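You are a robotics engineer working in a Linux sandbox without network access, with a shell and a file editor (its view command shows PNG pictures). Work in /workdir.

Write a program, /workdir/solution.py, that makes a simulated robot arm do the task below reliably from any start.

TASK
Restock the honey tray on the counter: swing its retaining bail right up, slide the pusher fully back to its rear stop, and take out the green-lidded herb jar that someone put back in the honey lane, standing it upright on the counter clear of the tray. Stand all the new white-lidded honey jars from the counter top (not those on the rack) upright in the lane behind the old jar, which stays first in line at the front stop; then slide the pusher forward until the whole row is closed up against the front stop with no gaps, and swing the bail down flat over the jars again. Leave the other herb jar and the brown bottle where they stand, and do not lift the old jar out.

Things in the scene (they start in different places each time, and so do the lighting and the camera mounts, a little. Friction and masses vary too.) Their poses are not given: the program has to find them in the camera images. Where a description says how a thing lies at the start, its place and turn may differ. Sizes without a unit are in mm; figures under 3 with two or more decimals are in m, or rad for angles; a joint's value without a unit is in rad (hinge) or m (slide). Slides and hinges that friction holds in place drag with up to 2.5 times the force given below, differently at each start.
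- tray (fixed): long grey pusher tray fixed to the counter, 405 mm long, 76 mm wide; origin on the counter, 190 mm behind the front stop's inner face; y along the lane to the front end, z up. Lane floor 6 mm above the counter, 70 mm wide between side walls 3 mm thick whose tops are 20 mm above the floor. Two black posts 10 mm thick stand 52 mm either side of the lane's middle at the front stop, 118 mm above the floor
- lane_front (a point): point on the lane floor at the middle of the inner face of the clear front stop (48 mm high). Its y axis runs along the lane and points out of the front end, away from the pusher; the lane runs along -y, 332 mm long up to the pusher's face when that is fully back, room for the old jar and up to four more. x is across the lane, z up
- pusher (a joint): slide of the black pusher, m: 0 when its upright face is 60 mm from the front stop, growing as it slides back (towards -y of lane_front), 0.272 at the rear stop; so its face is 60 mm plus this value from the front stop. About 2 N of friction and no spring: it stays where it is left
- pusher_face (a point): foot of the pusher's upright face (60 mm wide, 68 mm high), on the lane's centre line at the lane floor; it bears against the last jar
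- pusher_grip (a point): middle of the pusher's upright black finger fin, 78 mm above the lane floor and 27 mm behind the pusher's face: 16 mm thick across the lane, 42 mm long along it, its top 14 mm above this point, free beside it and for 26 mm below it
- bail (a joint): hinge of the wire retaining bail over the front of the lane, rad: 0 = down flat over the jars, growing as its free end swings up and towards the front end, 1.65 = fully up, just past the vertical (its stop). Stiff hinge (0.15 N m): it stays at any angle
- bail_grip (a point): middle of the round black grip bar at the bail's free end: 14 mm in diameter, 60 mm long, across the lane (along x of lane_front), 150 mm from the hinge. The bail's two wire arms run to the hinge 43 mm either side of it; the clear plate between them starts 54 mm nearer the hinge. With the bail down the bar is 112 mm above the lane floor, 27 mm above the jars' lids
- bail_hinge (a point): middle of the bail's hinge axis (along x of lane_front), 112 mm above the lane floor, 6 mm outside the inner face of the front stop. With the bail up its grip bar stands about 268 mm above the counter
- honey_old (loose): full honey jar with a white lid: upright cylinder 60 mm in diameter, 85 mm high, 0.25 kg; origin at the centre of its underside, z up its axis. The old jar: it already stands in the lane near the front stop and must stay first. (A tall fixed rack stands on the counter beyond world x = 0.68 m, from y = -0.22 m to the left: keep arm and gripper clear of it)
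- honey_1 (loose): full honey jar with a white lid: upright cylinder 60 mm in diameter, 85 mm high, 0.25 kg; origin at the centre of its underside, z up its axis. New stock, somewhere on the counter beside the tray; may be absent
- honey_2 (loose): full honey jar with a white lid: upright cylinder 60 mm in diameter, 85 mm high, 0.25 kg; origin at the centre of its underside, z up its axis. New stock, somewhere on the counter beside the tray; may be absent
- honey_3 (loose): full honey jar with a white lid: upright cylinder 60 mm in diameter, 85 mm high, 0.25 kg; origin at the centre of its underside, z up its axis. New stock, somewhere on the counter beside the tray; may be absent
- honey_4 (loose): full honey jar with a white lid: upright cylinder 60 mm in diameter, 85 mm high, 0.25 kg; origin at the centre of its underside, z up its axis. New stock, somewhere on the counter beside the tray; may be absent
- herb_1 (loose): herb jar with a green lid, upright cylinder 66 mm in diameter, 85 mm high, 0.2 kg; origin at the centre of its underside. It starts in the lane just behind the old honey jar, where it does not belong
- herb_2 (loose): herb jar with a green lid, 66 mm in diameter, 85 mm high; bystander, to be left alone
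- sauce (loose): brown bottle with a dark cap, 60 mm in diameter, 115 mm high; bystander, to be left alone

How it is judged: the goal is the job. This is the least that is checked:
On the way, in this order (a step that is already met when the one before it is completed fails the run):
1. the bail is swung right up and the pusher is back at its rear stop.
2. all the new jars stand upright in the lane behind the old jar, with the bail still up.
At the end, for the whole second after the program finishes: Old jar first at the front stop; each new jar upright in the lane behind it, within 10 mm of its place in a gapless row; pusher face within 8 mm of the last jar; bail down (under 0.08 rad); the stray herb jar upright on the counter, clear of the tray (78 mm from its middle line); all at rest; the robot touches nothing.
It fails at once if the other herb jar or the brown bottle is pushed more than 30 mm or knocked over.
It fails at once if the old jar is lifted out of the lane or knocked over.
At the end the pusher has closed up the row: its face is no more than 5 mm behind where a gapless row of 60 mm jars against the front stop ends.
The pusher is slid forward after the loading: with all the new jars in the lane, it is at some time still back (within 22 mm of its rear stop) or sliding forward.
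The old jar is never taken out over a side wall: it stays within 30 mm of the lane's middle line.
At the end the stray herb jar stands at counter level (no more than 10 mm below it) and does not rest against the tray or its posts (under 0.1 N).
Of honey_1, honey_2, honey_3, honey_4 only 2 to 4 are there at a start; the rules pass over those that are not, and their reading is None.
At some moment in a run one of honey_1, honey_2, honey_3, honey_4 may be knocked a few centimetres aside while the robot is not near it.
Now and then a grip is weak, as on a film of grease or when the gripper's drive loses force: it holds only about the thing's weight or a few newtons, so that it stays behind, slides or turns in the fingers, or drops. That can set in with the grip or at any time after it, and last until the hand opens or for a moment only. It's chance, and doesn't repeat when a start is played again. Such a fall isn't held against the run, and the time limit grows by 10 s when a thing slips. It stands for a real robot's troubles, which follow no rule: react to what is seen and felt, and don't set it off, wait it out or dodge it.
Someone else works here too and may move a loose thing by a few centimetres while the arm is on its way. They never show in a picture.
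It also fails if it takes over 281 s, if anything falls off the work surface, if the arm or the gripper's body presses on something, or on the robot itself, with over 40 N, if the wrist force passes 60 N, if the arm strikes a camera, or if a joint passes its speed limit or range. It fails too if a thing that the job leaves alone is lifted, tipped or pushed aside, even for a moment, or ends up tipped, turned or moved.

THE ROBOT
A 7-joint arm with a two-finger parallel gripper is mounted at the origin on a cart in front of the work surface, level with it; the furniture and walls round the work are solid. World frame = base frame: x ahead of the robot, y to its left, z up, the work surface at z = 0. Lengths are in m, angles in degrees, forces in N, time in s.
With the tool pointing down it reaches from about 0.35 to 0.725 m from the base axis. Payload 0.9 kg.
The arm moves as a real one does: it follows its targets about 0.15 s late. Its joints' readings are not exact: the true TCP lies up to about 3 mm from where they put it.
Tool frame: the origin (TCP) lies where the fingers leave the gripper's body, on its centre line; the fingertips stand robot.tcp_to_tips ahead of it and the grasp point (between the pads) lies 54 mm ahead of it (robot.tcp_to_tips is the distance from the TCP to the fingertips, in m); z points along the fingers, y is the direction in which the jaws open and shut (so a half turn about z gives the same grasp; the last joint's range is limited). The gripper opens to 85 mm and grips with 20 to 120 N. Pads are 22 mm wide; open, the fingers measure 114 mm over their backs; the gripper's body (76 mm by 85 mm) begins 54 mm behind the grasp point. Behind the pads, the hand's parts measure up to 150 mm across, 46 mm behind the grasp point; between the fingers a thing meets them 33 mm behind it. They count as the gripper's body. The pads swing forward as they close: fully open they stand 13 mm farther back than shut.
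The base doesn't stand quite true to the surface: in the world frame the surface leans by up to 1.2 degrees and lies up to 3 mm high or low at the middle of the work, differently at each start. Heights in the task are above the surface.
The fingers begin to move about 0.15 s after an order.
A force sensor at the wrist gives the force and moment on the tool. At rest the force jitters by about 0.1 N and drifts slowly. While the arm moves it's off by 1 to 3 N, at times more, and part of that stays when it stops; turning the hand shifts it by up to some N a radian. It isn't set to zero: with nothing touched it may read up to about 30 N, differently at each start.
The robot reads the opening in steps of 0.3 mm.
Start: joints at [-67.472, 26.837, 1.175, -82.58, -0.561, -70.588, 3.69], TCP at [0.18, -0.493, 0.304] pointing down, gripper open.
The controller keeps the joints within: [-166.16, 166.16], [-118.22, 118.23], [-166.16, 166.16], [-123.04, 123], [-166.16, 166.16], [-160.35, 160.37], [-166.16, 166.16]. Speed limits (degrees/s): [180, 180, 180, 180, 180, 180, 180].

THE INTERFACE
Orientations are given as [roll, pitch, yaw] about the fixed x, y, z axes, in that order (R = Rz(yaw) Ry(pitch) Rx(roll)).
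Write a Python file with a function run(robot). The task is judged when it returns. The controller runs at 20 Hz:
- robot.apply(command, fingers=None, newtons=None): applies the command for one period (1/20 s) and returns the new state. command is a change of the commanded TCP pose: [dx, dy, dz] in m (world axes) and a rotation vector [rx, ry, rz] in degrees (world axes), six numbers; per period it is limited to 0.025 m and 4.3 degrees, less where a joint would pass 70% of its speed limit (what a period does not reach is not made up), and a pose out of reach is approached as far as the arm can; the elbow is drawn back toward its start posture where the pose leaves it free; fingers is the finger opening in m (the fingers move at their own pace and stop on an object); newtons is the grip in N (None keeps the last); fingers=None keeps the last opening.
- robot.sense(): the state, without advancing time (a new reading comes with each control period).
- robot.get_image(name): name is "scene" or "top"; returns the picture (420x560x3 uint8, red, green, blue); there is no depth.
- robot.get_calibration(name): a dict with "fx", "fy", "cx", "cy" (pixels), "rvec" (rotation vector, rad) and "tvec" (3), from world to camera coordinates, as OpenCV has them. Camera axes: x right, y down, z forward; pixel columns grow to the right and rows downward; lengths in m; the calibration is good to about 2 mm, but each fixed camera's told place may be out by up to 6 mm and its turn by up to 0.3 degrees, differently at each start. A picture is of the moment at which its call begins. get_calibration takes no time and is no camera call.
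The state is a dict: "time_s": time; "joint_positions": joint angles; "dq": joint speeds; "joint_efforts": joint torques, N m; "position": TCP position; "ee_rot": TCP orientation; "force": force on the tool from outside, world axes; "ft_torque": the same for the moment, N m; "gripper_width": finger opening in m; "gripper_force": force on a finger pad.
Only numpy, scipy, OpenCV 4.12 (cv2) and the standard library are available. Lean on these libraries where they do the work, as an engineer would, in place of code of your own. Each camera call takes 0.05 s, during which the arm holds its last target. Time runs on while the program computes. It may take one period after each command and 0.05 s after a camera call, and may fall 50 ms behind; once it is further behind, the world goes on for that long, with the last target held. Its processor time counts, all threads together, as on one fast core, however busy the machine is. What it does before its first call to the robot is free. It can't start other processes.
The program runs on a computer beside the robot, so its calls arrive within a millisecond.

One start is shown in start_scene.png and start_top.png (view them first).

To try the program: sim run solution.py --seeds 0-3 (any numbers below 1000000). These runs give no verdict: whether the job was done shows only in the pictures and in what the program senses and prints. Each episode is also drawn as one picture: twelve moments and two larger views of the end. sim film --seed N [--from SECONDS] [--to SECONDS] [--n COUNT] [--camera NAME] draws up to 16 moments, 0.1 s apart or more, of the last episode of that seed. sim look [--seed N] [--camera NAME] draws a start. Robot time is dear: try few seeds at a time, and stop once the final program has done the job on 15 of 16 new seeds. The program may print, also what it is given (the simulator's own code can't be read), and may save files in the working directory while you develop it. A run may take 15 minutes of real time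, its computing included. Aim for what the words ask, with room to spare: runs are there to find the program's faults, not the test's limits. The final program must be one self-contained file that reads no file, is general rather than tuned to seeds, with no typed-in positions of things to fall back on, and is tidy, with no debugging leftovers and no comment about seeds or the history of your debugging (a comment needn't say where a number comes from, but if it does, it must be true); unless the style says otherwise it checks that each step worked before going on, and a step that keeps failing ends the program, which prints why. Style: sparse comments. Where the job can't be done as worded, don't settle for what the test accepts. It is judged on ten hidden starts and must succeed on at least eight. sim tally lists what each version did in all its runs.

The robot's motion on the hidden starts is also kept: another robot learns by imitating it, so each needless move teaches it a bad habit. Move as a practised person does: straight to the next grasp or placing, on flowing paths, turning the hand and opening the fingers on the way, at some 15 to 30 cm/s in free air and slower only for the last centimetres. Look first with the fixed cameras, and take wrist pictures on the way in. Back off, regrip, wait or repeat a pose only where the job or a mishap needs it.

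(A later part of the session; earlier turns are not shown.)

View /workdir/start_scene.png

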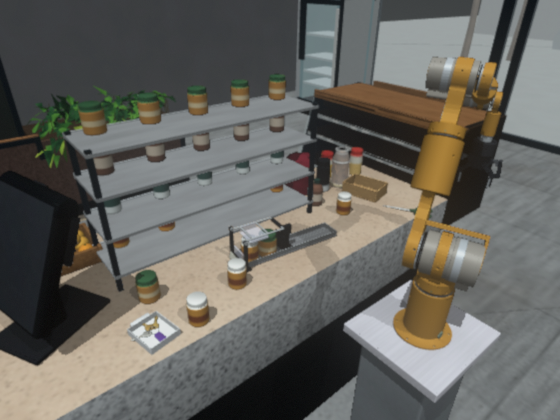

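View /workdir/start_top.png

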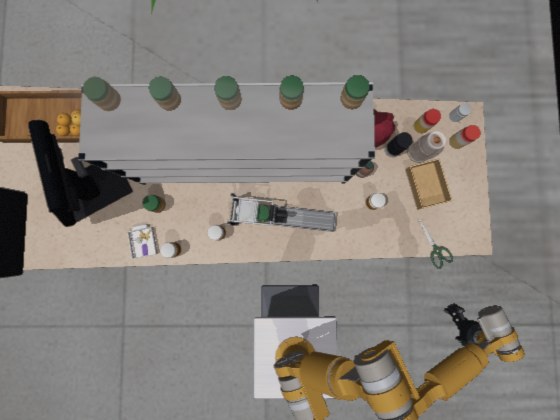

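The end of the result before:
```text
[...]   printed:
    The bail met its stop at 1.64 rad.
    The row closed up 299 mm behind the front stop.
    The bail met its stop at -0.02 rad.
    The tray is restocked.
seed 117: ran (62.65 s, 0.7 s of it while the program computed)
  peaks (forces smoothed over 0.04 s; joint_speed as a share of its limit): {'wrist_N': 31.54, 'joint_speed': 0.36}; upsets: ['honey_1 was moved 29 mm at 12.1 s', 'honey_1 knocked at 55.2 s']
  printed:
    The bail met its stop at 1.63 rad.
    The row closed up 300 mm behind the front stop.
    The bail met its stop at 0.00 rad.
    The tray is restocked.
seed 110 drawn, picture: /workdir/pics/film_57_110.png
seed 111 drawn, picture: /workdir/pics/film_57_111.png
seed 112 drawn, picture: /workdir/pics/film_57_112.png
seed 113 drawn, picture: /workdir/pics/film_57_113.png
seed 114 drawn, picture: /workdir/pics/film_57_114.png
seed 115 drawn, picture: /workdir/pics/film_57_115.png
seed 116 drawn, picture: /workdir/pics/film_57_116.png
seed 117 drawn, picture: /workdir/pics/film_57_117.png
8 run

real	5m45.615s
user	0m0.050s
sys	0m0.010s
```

```bash
cd /workdir; cat > ends.py <<'E'
import sys,cv2,numpy as np,glob
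L=[]
for f in sys.argv[1:]:
    im=cv2.imread(f);a=np.hstack([im[835:985,130:470],im[850:1000,790:1070]]);a=cv2.resize(a,None,fx=1.55,fy=1.55,interpolation=cv2.INTER_CUBIC)
    a=np.hstack([im[835:985,130:470],cv2.resize(im[820:1030,720:1080],(257,150),interpolation=cv2.INTER_AREA)]) if 0 else a
    cv2.putText(a,f.split('_')[-1][:-4],(5,20),0,.7,(0,255,255),2);L.append(a)
cv2.imwrite('o.png',np.vstack([np.hstack(L[i:i+2]) for i in range(0,len(L),2)]))
E
python3 ends.py pics/film_57_11*.png pics/film_49_10*.png
```

View /workdir/o.png

```bash
cd /workdir; sim film --seed 112 --from 42 --to 60 --n 16
```

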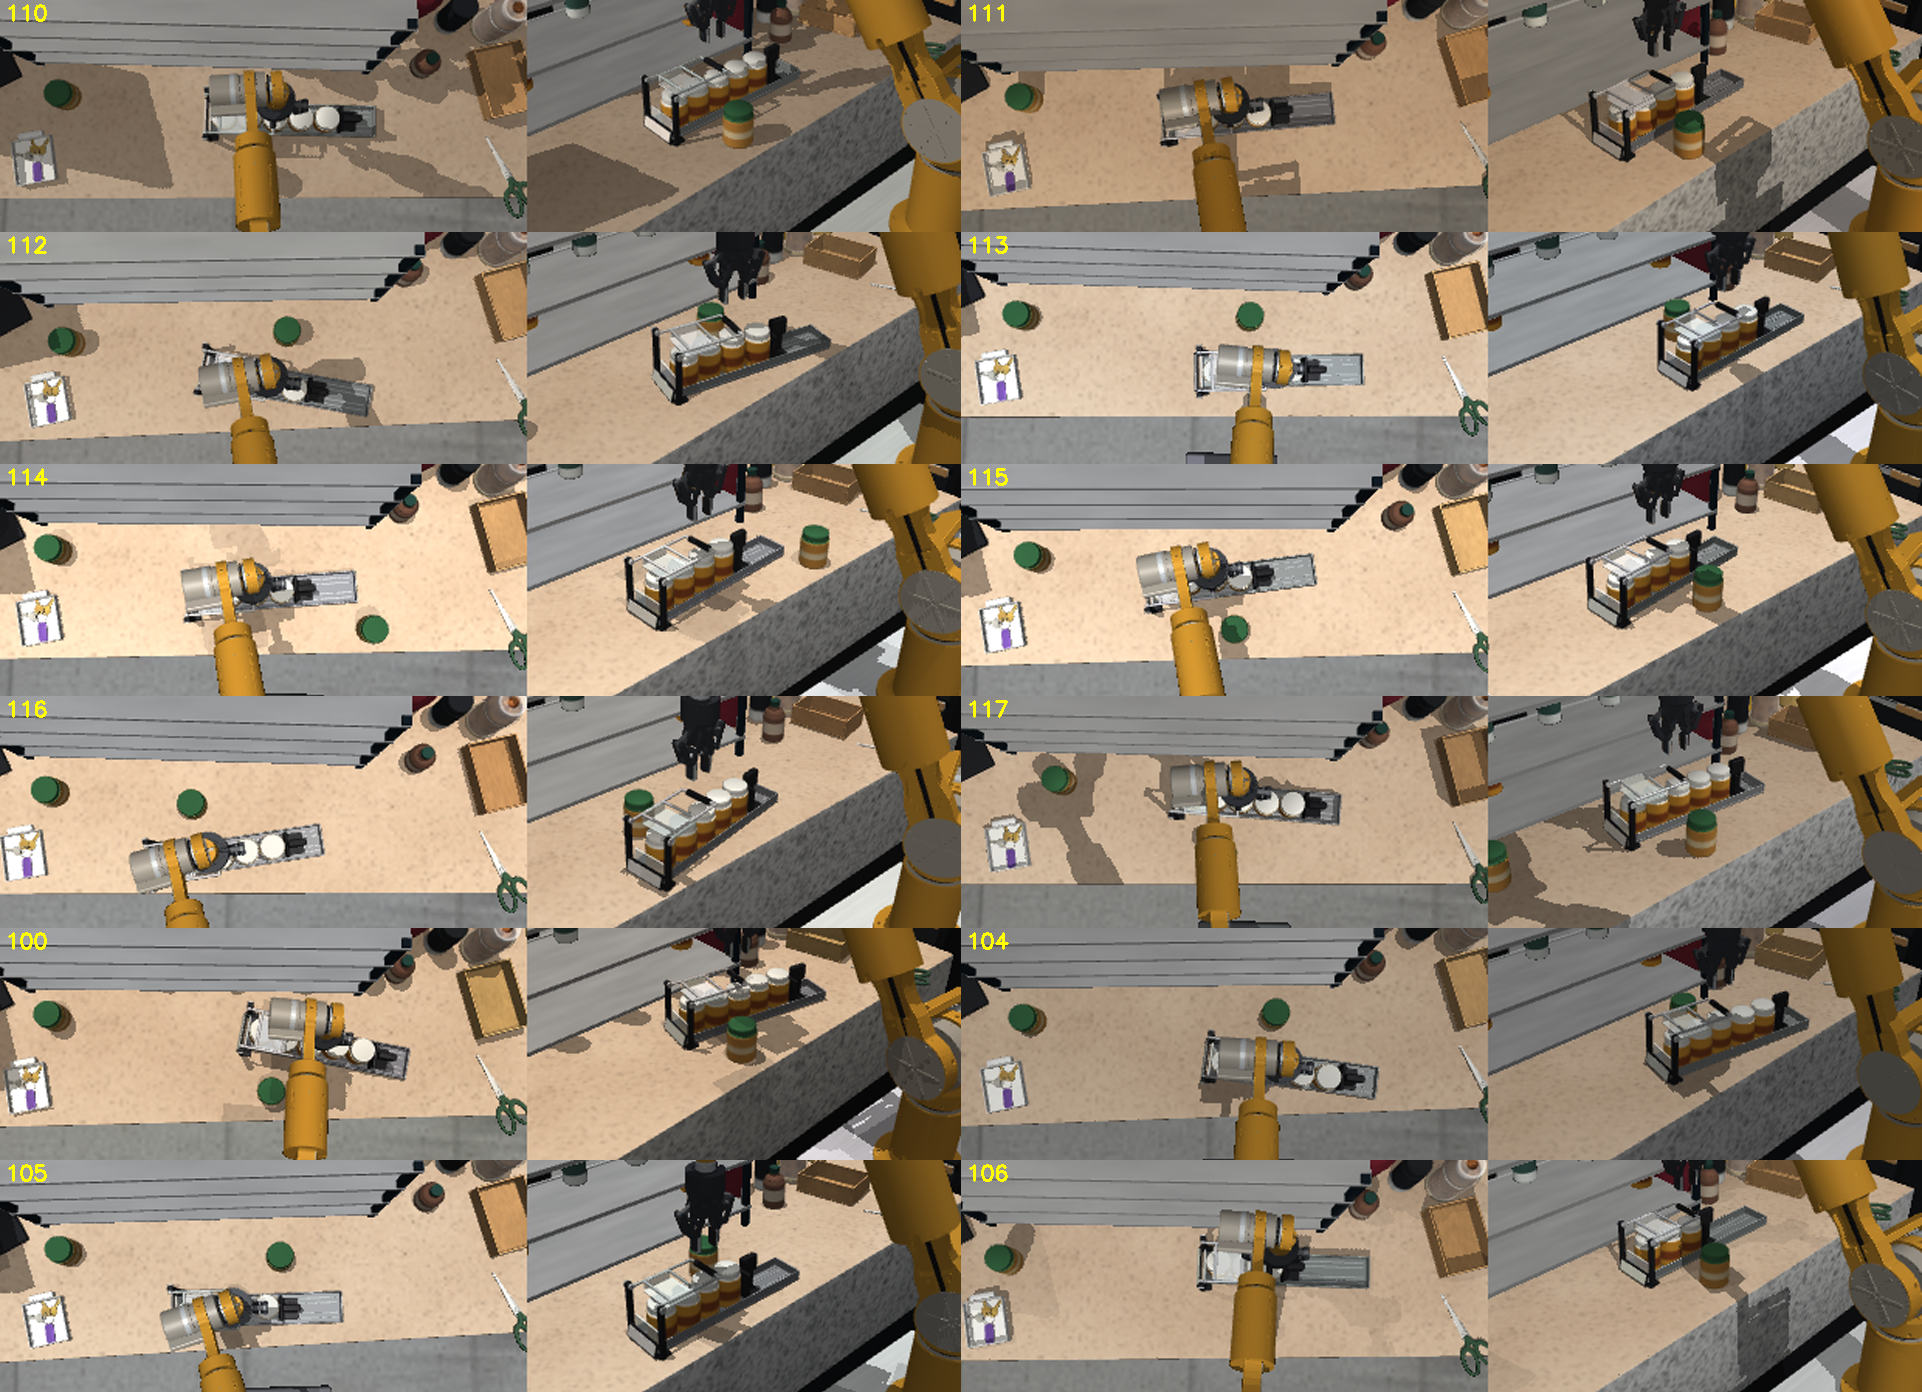

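```text
picture: /workdir/pics/part_0_112.png
```

View /workdir/pics/part_0_112.png

```bash
cd /workdir; cat src/d_job.py
```

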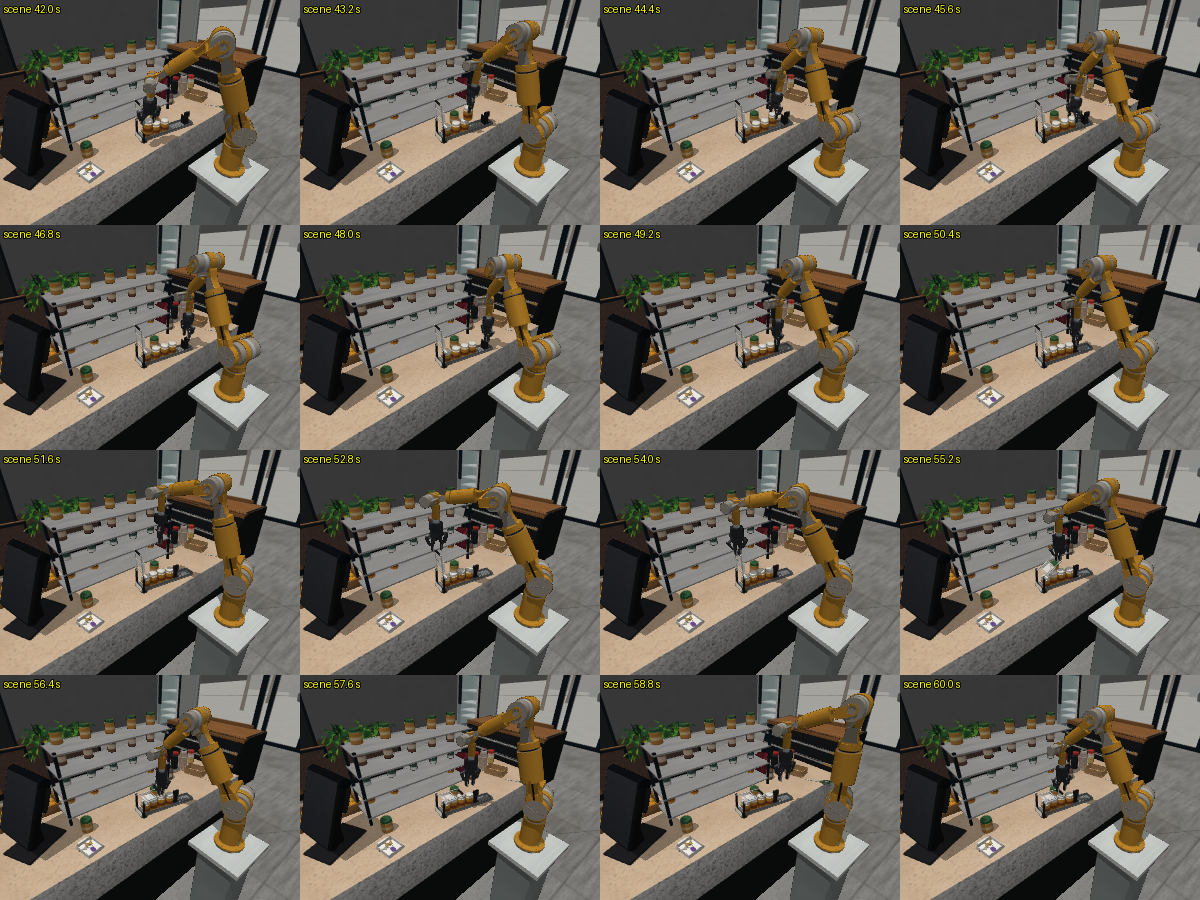

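```text
# ---------------------------------------------------------------- the job

@dataclass(eq=False)
class Jar:
    kind: str
    xy: np.ndarray
    base: float = 0.0
    heading: float = 0.0
    missing: bool = False


class Job:
    def __init__(self, robot):
        self.robot = robot
        self.cameras = {name: Camera(robot.get_calibration(name)) for name in ("top", "scene")}
        self.arm = Arm(robot)
        top, scene = self.look("top"), self.look("scene")
        self.first_view = top
        self.lane = top.tray()
        self.spots, self.room, self.edge = top.counter_map()
        self.bottle = top.bottle()
        self.bystanders = [Jar("herb", xy) for xy in top.counter_jars("herb", self.lane)]
        self.stock = [Jar("honey", xy) for xy in top.counter_jars("honey", self.lane)]
        self.pairs = []
        steps = np.arange(-9, 10) * 0.004
        for jar in self.stock:
            seen, score = scene.best_jar("honey", np.r_[jar.xy, 0] + grid(steps, steps, [0.0]))
            if score > 0.7:
                self.pairs.append((jar.xy, seen - jar.xy))
        self.face = top.pusher_face(self.lane)
        if not self.stock or self.face is None:
            raise Failure("the new jars or the pusher are not to be seen")
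        self.total = len(self.stock) + 1
        self.row = []
        self.stray = self.fallen = None
        self.bail = 0.0
        self.bail_at = self.pusher_at = None
        self.surveyed = False

    # Keeping track of things

    def look(self, name):
        return View(self.cameras[name], self.robot.get_image(name), self.arm.links())

    def scene_bias(self, xy):
        """Where the scene camera puts a place, relative to where the top camera does."""
        if not self.pairs:
            return np.zeros(2)
        places, biases = map(np.array, zip(*self.pairs))
        return np.average(biases, 0, 1 / (((places - xy) ** 2).sum(1) + 1e-4))

    def track(self, jar, view):
        overhead = view.camera.overhead
        bias, tolerance = (0, 0.003) if overhead else (self.scene_bias(jar.xy), 0.01)
        centre = np.r_[jar.xy + bias, jar.base]
        xy, score = view.best_jar(jar.kind, centre[None])
        if not (score > 0.55 and np.linalg.norm(xy - centre[:2]) < tolerance):
            jar.missing |= overhead and score < 0.2 and not self.surveyed
            steps = np.arange(-16, 17) * 0.005
            centres = centre + grid(steps, steps, [0.0])
            if not jar.base:
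                centres = centres[self.lane.distance(centres[:, :2] - bias) > 0.06]
            for other in self.stock + self.bystanders:
                if other is not jar:
                    centres = centres[np.linalg.norm(centres[:, :2] - bias - other.xy, axis=1) > 0.05]
            xy, score = view.best_jar(jar.kind, centres)
        # The scene camera is the coarser one: it is believed only about a plain move.
        plain_move = score > 0.7 and np.linalg.norm(xy - centre[:2]) > tolerance
        if plain_move or (overhead and score > 0.55):
            if np.linalg.norm(xy - centre[:2]) > 0.004: note("moved", overhead, jar.xy, xy - centre[:2], score)
            jar.xy, jar.missing = xy - bias, False

    def track_row(self, top):
        """Update the last jar in the lane; False if its place is in plain view and it has gone."""
        lane, last = self.lane, self.row[-1]
        if np.isnan(top.best_jar("honey", lane.point([[last, 0, FLOOR]]))[1]):
            return True
        # The raised bail may cover much of the old jar, so only a clear sight of that one counts.
        only_old = len(self.row) == 1
        peaks = top.lane_jars("honey", lane, max(last - 0.03, 0.026), min(last + 0.09, LANE_LENGTH - 0.024))
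        found = [(lane.local(xy)[0], score) for xy, score in peaks if score > 0.4 or not only_old]
        if found:
            self.row[-1] = max(found, key=lambda peak: peak[1] + 0.15 * (abs(peak[0] - last) < 0.012))[0]
            note("row", last, np.array(found).ravel())
        return only_old or bool(found) or self.surveyed

    def camera_on(self, xy, names):
        links = self.arm.links()
        return next((name for name in names if self.cameras[name].sees(xy, links)), None)

    def glance(self, name):
        view = self.look(name)
        for jar in self.stock:
            self.track(jar, view)
        if view.camera.overhead and self.stray:
            self.track(self.stray, view)
        return view

    def survey(self):
        """After a mishap: draw the arm out of the way and find everything afresh."""
        arm, lane = self.arm, self.lane
        bearing = np.clip(np.degrees(np.arctan2(arm.pose[1], arm.pose[0])), -35, 35)
        aside = np.r_[0.31 * direction(bearing), 0.29, np.clip(arm.pose[3], bearing - 90, bearing + 90), 0]
        arm.newtons = 20
        arm.move(self.route(aside, aside[2], arm.opening))
        arm.settle()
        arm.resync()
        # Until the next step is over, this clear look outweighs doubts from pictures with the arm in them.
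        top, scene, self.surveyed = self.look("top"), self.look("scene"), True
        if self.bail_at != "up":
            angles = np.linspace(0, BAIL_UP, 100)
            contrast = top.bar_contrast(lane, angles, [0, 0])
            self.bail = angles[np.argmax(contrast + scene.bar_contrast(lane, angles, self.scene_bias(lane.front[:2])))]
            note("survey bail", self.bail)
            return
        if self.pusher_at != "back":
            self.face = top.pusher_face(lane) or self.face
        self.stock = [Jar("honey", xy) for xy in top.counter_jars("honey", lane)]
        self.find_stray(top)
        if not self.row:
            raise Failure("the stray herb jar is not to be seen in the lane")
        peaks = top.lane_jars("honey", lane, 0.084, max(self.face - 0.024, 0.09))
        count, expected = len(self.row) - 1, max(self.total - 1 - len(self.stock), 0)
        self.fallen = None
        for kind, lacking in (("honey", count < expected), ("herb", not self.stray)):
            found = lacking and top.fallen_jar(kind, self.first_view)
            if found and not self.fallen:
                self.fallen = Jar(kind, found[0], FLOOR * (lane.distance(found[0]) < 0.05), found[1])
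        if not self.fallen or self.fallen.kind == "herb":
            count = max(count, sum(score > 0.25 for _, score in peaks))
        self.row[1:] = sorted(lane.local(xy)[0] for xy, _ in peaks[:min(count, expected)])
        if self.pusher_at == "closed" and self.face > PITCH * len(self.row) + 0.008:
            self.pusher_at = "between"
        note("survey", self.face, self.row, np.array([j.xy for j in self.stock]).ravel(), self.stray, self.fallen, [p[1] for p in peaks])

    def find_stray(self, top):
        """Find the stray jar and, the first time, the old jar between it and the front stop."""
        lane = self.lane
        herbs = [Jar("herb", xy, FLOOR) for xy, score in top.lane_jars("herb", lane, 0.08, self.face - 0.024)
                 if score > 0.45]
        herbs = herbs or [Jar("herb", xy) for xy in top.counter_jars("herb", lane)
                          if all(np.linalg.norm(xy - other.xy) > 0.055 for other in self.bystanders)]
        self.stray = herbs[0] if herbs else None
        if not self.row and self.stray and self.stray.base:
            self.row = [(lane.local(self.stray.xy)[0] - RADIUS["herb"]) / 2]
            self.track_row(top)

    # Planning

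    def gaps(self, poses, opening, load=0.0, but=None, above=0.0):
        """Clearance of the hand at each pose from everything that stands higher than `above`."""
        jars = [jar for jar in self.stock + self.bystanders + [self.stray] if jar and jar is not but]
        things = [[*jar.xy, RADIUS[jar.kind], jar.base + JAR_HEIGHT] for jar in jars]
        if self.bottle is not None:
            things.append([*self.bottle, RADIUS["sauce"], 0.115])
        parts = [(s, 0, 0.03, FLOOR + JAR_HEIGHT) for s in self.row] + [(self.face + 0.02, 0, 0.03, 0.098)]
        parts += [(HINGE_S, t, 0.008, 0.126) for t in (-0.052, 0.052)]
        parts += [(HINGE_S + arm * np.cos(self.bail), t, 0.013, HINGE_Z + arm * np.sin(self.bail) + 0.008)
                  for arm, t in grid([0.09, BAIL_ARM], [-0.034, 0, 0.034])]
        if poses[..., 2].min() < 0.05 and not (but and but.base):
            parts += [(s, 0, 0.04, 0.026) for s in np.linspace(0.02, TRAY_END - 0.03, 9)]
        things += [[*self.lane.point([s, t, 0])[:2], radius, top] for s, t, radius, top in parts]
        rack = np.array([RACK_X, RACK_Y]) - self.arm.offset[:2]
        return clearance(poses, [thing for thing in things if thing[3] > above], rack, opening, load)

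    def route(self, goal, height, opening, load=0.0, but=None):
        """Stages up from where the hand is, past the bail and the rack, to `height` above the goal."""
        arm, lane = self.arm, self.lane
        start = arm.pose + arm.velocity * np.linalg.norm(arm.velocity * METRIC) / ACCEL * 0.7
        at_bar = np.linalg.norm(start[:3] - lane.bar_pose(self.bail)[:3]) < 0.04
        start = at_height(start, max(start[2] + 0.045 * at_bar, height if load else EMPTY_Z))
        end = at_height(goal, height)
        straight = np.linspace(start, end, 4)
        routes = [straight]
        for inward, lift, pace in grid([0, 0.03, 0.06], [0, 0.05, 0.12, 0.2], [0, -0.3, 0.3])[1:]:
            poses = straight.copy()
            poses[1:3, 0] -= inward
            poses[1:3, 2] = np.minimum(poses[1:3, 2] + lift, OVER_BAIL_Z + 0.05 * bool(load))
            poses[1:3, 3:] += pace * (end - start)[3:]
            routes.append(poses)
        s0, s1 = lane.local(start[:2])[0], lane.local(end[:2])[0]
        if min(s0, s1) < 0.03 < max(s0, s1) and self.bail_at == "up":
            for t, half, turn in grid([-0.16, -0.135, -0.11, 0.11, 0.135, 0.16], [0.03, 0.06], [0, 40, 80]):
                gate = lane.point(grid(-0.012 + np.sign(s1 - s0) * np.array([-half, half]), [t], [height]))
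                way = np.r_[0, np.cumsum(np.linalg.norm(np.diff([start[:3], *gate, end[:3]], axis=0), axis=1))]
                poses = start + np.outer(way / way[-1], end - start)
                poses[1:3, :3] = gate
                if turn:
                    poses[1:3, 3] = lane.yaw - turn
                routes.append(poses)
        routes = np.array(routes)
        u = np.linspace(0, 1, 6, endpoint=False)[:, None, None, None]
        samples = routes[:, :-1] * (1 - u) + routes[:, 1:] * u
        gaps = self.gaps(samples, opening, load, but, above=0.1)
        tight = crowding(gaps, 0.03)
        cost = np.linalg.norm(np.diff(routes, axis=1) * METRIC, axis=2).sum(1)
        cost += 1.5 * tight.max((0, 2)) + tight.mean((0, 2)) + strain(samples).max((0, 2))
        if load:
            cost += 4 * np.maximum(self.edge + 0.03 - routes[:, 1:3, 0].min(1), 0)
            cost += 2 * np.maximum(routes[..., 2].max(1) - start[2], 0)
        best = cost.argmin()
        note("route", best, gaps[:, best].min(), cost[best])
        return [(pose, FAST) for pose in (routes[best] if best else (start, end))]

    def choose_grasp(self, jar):
        """(cost, pose, opening) of the grasp with room to spare that needs least turning to face the lane."""
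        options = grid([0], [0]) if jar.base else grid(np.arange(-140, 61, 10), [0, 10, 18, 26])
        poses = hand_poses(jar.xy, jar.base + GRASP_Z, self.lane.yaw + options[:, 0], options[:, 1])
        way_in = poses + np.array([0, 0.05, 0.12])[:, None, None] * UP
        effort = abs(options) @ [0.002, 0.008] + strain(way_in).max(0)
        choices = []
        for opening, risk in ((OPEN, 0), (2 * RADIUS[jar.kind] + 0.016, 0.15)):
            cost = effort + risk + 1.5 * crowding(self.gaps(way_in, opening, but=jar).min(0), 0.025)
            choices.append((cost.min(), poses[cost.argmin()], opening))
        return min(choices, key=lambda choice: choice[0])

    def free_spots(self, but):
        """Places on the counter where a jar fits, and a cost for how cramped each is."""
        others = [jar.xy for jar in self.stock + [self.stray] if jar and jar is not but]
        room = np.min([self.room] + [np.linalg.norm(self.spots - xy, axis=1) - 0.07 for xy in others], 0)
        off_tray = self.lane.distance(self.spots)
        fits = (room > 0.048) & (off_tray > 0.105)
        if not fits.any():
            raise Failure("there is no free place on the counter")
        return self.spots[fits], (1.5 * crowding(room, 0.075) + 4 * crowding(off_tray, 0.13))[fits]

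    def choose_spot(self, jar):
        """The pose in which to stand the held jar on the counter, beside the tray if there is room."""
        spots, cost = self.free_spots(jar)
        s, t = self.lane.local(spots).T
        cost += np.linalg.norm(spots - self.arm.pose[:2], axis=1) + 5 * np.maximum(0.07 - s, 0) + (abs(t) < 0.1)
        k, turn = grid(np.argsort(cost)[:60], [0, 30, 60, 90]).T
        poses = hand_poses(spots[k], GRASP_Z, self.lane.yaw - turn, self.arm.pose[4])
        cost = cost[k] + 0.001 * turn + strain(poses) + crowding(self.gaps(poses, OPEN, RADIUS[jar.kind], jar), 0.03)
        return poses[cost.argmin()]

    def righting(self, jar, middles, headings):
        """Poses (grasp, ..., set down) that stand a lying jar up where it is, and their cost."""
        options = []
        for sign in (1, -1):
            yaw = wrapped(headings + 90 * (1 + sign))
            grasp = hand_poses(middles + 0.03 * direction(headings), RADIUS[jar.kind] + 0.003, yaw, 50 * sign)
            stand = hand_poses(middles, JAR_HEIGHT - 0.012, yaw, -40 * sign)
            poses = np.array([grasp, grasp + 0.05 * UP, grasp + 0.12 * UP, (grasp + stand) / 2 + 0.10 * UP,
                              stand + 0.07 * UP, stand])
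            wrist_y = (poses[..., :3] - WRIST_TO_GRASP * tool_axes(poses)[2])[..., 1]
            cost = 1.5 * crowding(self.gaps(poses, OPEN), 0.025) + strain(poses)
            cost += 10 * np.maximum(abs(wrist_y) - 0.54, 0)
            options.append((poses, cost.max(0) + 0.0005 * abs(yaw - self.arm.pose[3])))
        (a, cost_a), (b, cost_b) = options
        return np.where((cost_a < cost_b)[:, None], a, b), np.minimum(cost_a, cost_b)

    # Handling

    def reach(self, pose, opening, slow_from, speed=SLOW, but=None, watch=None):
        """Go to above a pose, setting the fingers on the way, and come down to it."""
        arm = self.arm
        stages = self.route(pose, max(EMPTY_Z, pose[2] + slow_from + 0.018), max(opening, arm.opening), but=but)
        clear_at = stages[0][0][2] - 0.025

        def set_fingers():
            if arm.position[2] > clear_at:
                arm.opening = opening

        return arm.descend(stages + [(pose + slow_from * UP, FAST), (pose, speed)], until=set_fingers, watch=watch)

    def pick(self, jar):
        arm = self.arm
        arm.newtons = 20
        names = ["top", "scene"] if jar in self.stock and self.pairs else ["top"]
        for _ in range(TRIES):
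            aims = [(other, other.xy) for other in [jar] + self.stock if np.linalg.norm(other.xy - jar.xy) < 0.17]
            _, pose, opening = self.choose_grasp(jar)
            note("grasp", pose, opening, _)

            def camera():
                near = np.linalg.norm(arm.position[:2] - jar.xy) < 0.3 and arm.position[2] > 0.09
                return near and self.camera_on(jar.xy, names)

            def upset(name):
                self.glance(name)
                return jar.missing or any(np.linalg.norm(other.xy - xy) > 0.004 for other, xy in aims)

            arrived = self.reach(pose, opening, 0.042, but=jar, watch=(camera, upset))
            if arrived or (arm.touched and arm.position[2] < pose[2] + 0.008):
                arm.opening = 0.0
                arm.step()
                row_sound = self.track_row(self.glance("top"))
                arm.grip()
                note("picked", arm.width, arm.force, row_sound)
                if row_sound and abs(arm.width - 2 * RADIUS[jar.kind]) < 0.003:
                    return True
                arm.release(opening)
                return False
            note("cut", arm.touched, jar.missing, arm.force)
            if arm.touched or jar.missing:
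                return False
        return False

    def carry(self, jar, pose, watch=None):
        """Take the held jar to a pose until it is felt to stand: 'down', 'lost', 'blocked' or 'changed'."""
        arm = self.arm
        thinnest = 2 * RADIUS[jar.kind] - 0.006
        stages = self.route(pose, CARRY_Z, arm.width, RADIUS[jar.kind], jar)
        stages += [(pose + 0.042 * UP, FAST), (pose + 0.012 * UP, SLOW), (pose - 0.025 * UP, CREEP)]
        ended = arm.descend(stages, until=lambda: arm.width < thinnest, watch=watch)
        note("carry", arm.touched, arm.position - pose[:3], arm.force, arm.width)
        if arm.width < thinnest:
            return "lost"
        if arm.touched and np.linalg.norm(arm.position - pose[:3]) > 0.04:
            return "blocked"
        return "down" if arm.touched or ended else "changed"

    def lost(self, jar):
        """After a slip: True if the jar only stayed behind and can be taken again at once."""
        arm = self.arm
        print(f"The {jar.kind} jar slipped out of the fingers.")
        stayed = np.linalg.norm(arm.position[:2] - jar.xy) < 0.008 and arm.position[2] < GRASP_Z + 0.085
        arm.opening = OPEN if stayed else 0.04
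        return stayed

    def set_aside(self, jar):
        pose = self.choose_spot(jar)
        outcome = self.carry(jar, pose)
        if outcome == "blocked":
            raise Failure(f"the {jar.kind} jar cannot be put down")
        if outcome == "lost":
            return self.lost(jar)
        jar.xy, jar.base = pose[:2], 0.0
        self.arm.release(OPEN)
        return True

    def swing_bail(self, end):
        """Swing the bail until its stop is felt."""
        arm, lane = self.arm, self.lane
        # The bar rolls towards the fingertips as it turns, so it is gripped deeper where there is room.
        pose = lane.bar_pose(self.bail) - 0.005 * np.sin(self.bail) * UP
        arm.newtons = 20
        if not self.reach(pose, 0.042, 0.03):
            return False
        if end == 0 and not self.surveyed and not self.row_sound(self.glance("top")):
            return False
        gripped = arm.grip_centred(0.014)
        if gripped and self.bail_at is None and self.bail < 0.1:
            arm.learn_offset(lane.back * ((arm.position - pose[:3]) @ lane.back))
        way = 1 if end else -1
        angles = np.linspace(self.bail, end + way * 0.1, 120)
        arc = np.array([lane.bar_pose(angle) for angle in angles])
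        speeds = np.where(way * (end - angles[1:]) > 0.08, 0.18, CREEP)

        def along(turn):
            return np.array([np.cos(self.bail + turn), 0, np.sin(self.bail + turn)]) @ lane.axes

        def stopped():
            s, _, z = lane.axes @ (arm.position - lane.front)
            self.bail = np.arctan2(z - HINGE_Z - BAR_INSET, s - HINGE_S)
            return arm.width < 0.01 or arm.force @ along(-way * np.pi / 2) > (9 if abs(self.bail - end) < 0.12 else 22)

        felt = gripped and not arm.follow(timed(arc + arm.pose - arc[0], speeds), stopped,
                                          lambda: arm.yielding(lane.across, along(0)))
        # A stop felt well past the end means that the bar has slid and the fingertips have met a lid.
        done = felt and arm.width > 0.01 and -0.12 < way * (self.bail - end) < (0.1 if end else 0.055)
        note("bail", done, self.bail, arm.force, arm.width, arm.offset)
        arm.halt()
        arm.release(0.036)
        self.bail_at = ("up" if end else "down") if done else "between"
        if done:
            print(f"The bail met its stop at {self.bail:.2f} rad.")
            self.bail = end
        return done

    def slide_pusher(self, earliest, latest, limit):
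        """Slide the pusher until it is felt to stop, which is expected between two places of its face."""
        arm, lane = self.arm, self.lane
        pose = lane.pose(self.face + FIN_S, FIN_Z)
        arm.newtons = 20 + limit / 4
        if not self.reach(pose, 0.046, 0.03):
            return False
        gripped = arm.grip_centred(0.016)
        if gripped:
            arm.learn_offset(lane.across * ((arm.position - pose[:3]) @ lane.across))
        way = 1 if latest == LANE_LENGTH else -1
        travel = np.r_[lane.back, 0, 0] * way
        start = arm.pose
        stages = [(start + travel * max(way * (earliest - self.face) - 0.015, 0), 0.17),
                  (start + travel * (way * (latest - self.face) + 0.02), CREEP)]
        felt = gripped and not arm.move(stages, until=lambda: arm.width < 0.011 or arm.force @ travel[:3] < -limit,
                                        give=lambda: arm.yielding(lane.across, UP[:3]))
        self.face += (arm.position - start[:3]) @ lane.back
        done = felt and arm.width > 0.011 and way * (self.face - earliest) > -0.012
        note("pusher", done, self.face, arm.force, arm.width, arm.offset)
        self.pusher_at = "between"
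        arm.halt()
        arm.opening = 0.046
        return done

    def row_sound(self, top):
        """Whether the picture agrees that the row stands closed up and the stray jar stands clear."""
        lane = self.lane
        scores = [top.best_jar("honey", lane.point(grid([s], [-0.005, 0.005], [FLOOR])))[1] for s in self.row[1:]]
        face = top.pusher_face(lane)
        note("sound", np.array(scores), face, self.stray)
        open_end = face is not None and face > PITCH * len(self.row) + 0.008
        return not (open_end or any(score < 0.1 for score in scores) or self.stray_in_the_way())

    def stray_in_the_way(self):
        return self.stray is not None and (self.stray.missing or self.lane.distance(self.stray.xy) < 0.088)

    # Steps: each returns whether it went as planned

    def raise_bail(self):
        if not self.swing_bail(BAIL_UP):
            return False
        self.face = self.look("top").pusher_face(self.lane) or self.face
        return True

    def lower_bail(self):
        if not self.swing_bail(0):
            return False
        self.arm.move([(self.arm.pose + 0.07 * UP, FAST)])
        return True

    def pull_pusher_back(self):
        done = self.slide_pusher(LANE_LENGTH, LANE_LENGTH, 14)
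        if done:
            self.face, self.pusher_at = LANE_LENGTH, "back"
            if not self.row:
                self.find_stray(self.glance("top"))
                note("lane", self.row, self.stray)
        self.arm.release(0.046)
        return done and bool(self.row)

    def close_row(self):
        most = max(self.total - len(self.stock), len(self.row))
        done = self.slide_pusher(PITCH * most, PITCH * len(self.row), 24)
        if done:
            print(f"The row closed up {self.face * 1000:.0f} mm behind the front stop.")
            self.row = list(PITCH * (np.arange(max(round(self.face / PITCH), 1)) + 0.5))
            self.face, self.pusher_at = PITCH * len(self.row), "closed"
        self.arm.release(0.04)
        return done

    def remove_stray(self):
        return self.pick(self.stray) and self.set_aside(self.stray)

    def lane_room(self):
        return LANE_LENGTH - self.row[-1] - 1.5 * PITCH

    def load_jar(self):
        arm, lane = self.arm, self.lane
        jar = min(self.stock, key=lambda jar: self.choose_grasp(jar)[0] + np.linalg.norm(jar.xy - arm.pose[:2]))
        if not self.pick(jar):
            return False
        outcome = "changed"
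        while outcome == "changed" and self.lane_room() > 0.008:
            last = self.row[-1]
            entry = last + PITCH + min(0.011, self.lane_room() / 2)
            pose = lane.pose(entry, FLOOR + GRASP_Z, tilt=arm.pose[4])

            def camera():
                near = 0.1 < np.linalg.norm(arm.position[:2] - pose[:2]) < 0.25 and arm.position[2] > 0.16
                return near and self.camera_on(lane.point([last, 0, 0])[:2], ["top"])

            def row_moved(name):
                self.track_row(self.look(name))
                return abs(self.row[-1] - last) > 0.005

            outcome = self.carry(jar, pose, (camera, row_moved))
        if outcome == "lost":
            return self.lost(jar)
        if outcome != "down":
            self.set_aside(jar)
            return False
        self.stock.remove(jar)
        # A full lane has little to spare, so each jar is slid up to leave room for those to come.
        wanted = LANE_LENGTH - PITCH / 2 - len(self.stock) * PITCH - 0.028
        wanted = max(wanted, PITCH * (len(self.row) + 0.5) + 0.002)
        if self.stock and entry - wanted > 0.003:
            ahead = arm.pose + 0.0035 * UP
            stages = [(ahead, 0.05), (ahead - np.r_[lane.back, 0, 0] * (entry - wanted), 0.04)]
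            if not arm.move(stages, until=lambda: arm.force @ lane.back > 10):
                arm.halt()
        arm.release(0.076)
        self.row.append(lane.local(arm.position[:2])[0])
        for k in range(len(self.row) - 2, -1, -1):
            self.row[k] = min(self.row[k], self.row[k + 1] - PITCH)
        return True

    def take_fallen(self, pose):
        arm = self.arm
        arm.newtons = 40
        if not self.reach(pose, OPEN, 0.06, CREEP, but=self.fallen):
            if arm.position[2] > pose[2] + 0.016:
                return False
            arm.move([(arm.pose + 0.007 * UP, SLOW)])
        arm.grip()
        note("fallen grip", arm.width, arm.position - pose[:3])
        if abs(arm.width - 2 * RADIUS[self.fallen.kind]) < 0.005:
            return True
        arm.release(OPEN)
        return False

    def right_fallen(self):
        """Stand a fallen jar up where it lies or, if there is no room for that, move it to where there is."""
        arm, jar = self.arm, self.fallen
        poses, cost = self.righting(jar, jar.xy[None], np.array([jar.heading]))
        note("righting", poses[0], cost)
        if cost[0] > 0.8 or self.lane.distance(jar.xy) < 0.085 or jar.xy[0] < self.edge + 0.04:
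            self.shift_fallen(jar)
        elif self.take_fallen(poses[0, 0]):
            *way, stand = poses[2:, 0]
            stages = [(pose, 0.2) for pose in way] + [(stand + 0.03 * UP, 0.2), (stand - 0.025 * UP, CREEP)]
            arm.descend(stages, until=lambda: arm.width < 0.05)
            arm.release(OPEN)
        self.survey()
        return True

    def shift_fallen(self, jar):
        arm, z = self.arm, RADIUS[jar.kind] + 0.003
        on_walls = abs(direction(jar.heading) @ self.lane.across[:2]) > 0.5
        height = z + (0.026 if on_walls else 0.01) * bool(jar.base)
        grasps = hand_poses(jar.xy, height, *grid(wrapped(jar.heading + np.array([0, 180])), [0, -15, 15, -30, 30]).T)
        gaps = self.gaps(grasps + np.array([0, 0.04, 0.08, 0.12])[:, None, None] * UP, OPEN, but=jar).min(0)
        effort = 0.005 * abs(grasps[:, 4]) + 0.0005 * abs(grasps[:, 3] - arm.pose[3]) + strain(grasps)
        grasp = grasps[np.argmin(effort + crowding(gaps, 0.025) + 9 * (gaps < -0.004))]
        if gaps.max() < -0.004:
            raise Failure(f"a {jar.kind} jar has fallen where the hand cannot get at it")
        spots, cramped = self.free_spots(jar)
        k, turn = grid(np.arange(0, len(spots), 1 + len(spots) // 100), np.arange(-180, 180, 30)).T
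        lay = hand_poses(spots[k], z, grasp[3] + turn, grasp[4])
        cost = 3 * self.righting(jar, spots[k], jar.heading + turn)[1] + cramped[k] + strain(lay)
        cost += crowding(self.gaps(lay, OPEN), 0.025) + 0.3 * np.linalg.norm((lay - grasp) * METRIC, axis=1)
        note("lay", grasp, lay[cost.argmin()], cost.min())
        if self.take_fallen(grasp):
            self.carry(jar, lay[cost.argmin()])
            arm.release(OPEN)

    def next_step(self):
        unsorted = self.fallen or self.stock or self.stray_in_the_way()
        if not unsorted and self.pusher_at == "closed":
            return None if self.bail_at == "down" else self.lower_bail
        if self.bail_at != "up":
            return self.raise_bail
        if not unsorted:
            return self.close_row
        if self.pusher_at != "back" and self.stock:
            return self.pull_pusher_back
        if self.fallen:
            return self.right_fallen
        if self.stray_in_the_way():
            return self.remove_stray
        return self.load_jar if self.lane_room() > 0.008 else self.close_row

    def work(self):
        tries = Counter()
        while step := self.next_step():
            key = step.__name__, len(self.stock)
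            tries[key] += 1
            if tries[key] > TRIES:
                raise Failure(f"the step '{step.__name__}' keeps failing")
            note("STEP", key)
            if step():
                self.surveyed = step == self.right_fallen
            else:
                print(f"The step '{step.__name__}' did not go as planned; looking again.")
                self.survey()
        if len(self.row) < self.total or self.stray is None:
            raise Failure("the tray is closed, but a jar was lost on the way")


def run(robot):
    try:
        Job(robot).work()
        print("The tray is restocked.")
    except Failure as failure:
        print(f"Stopped: {failure}.")
```

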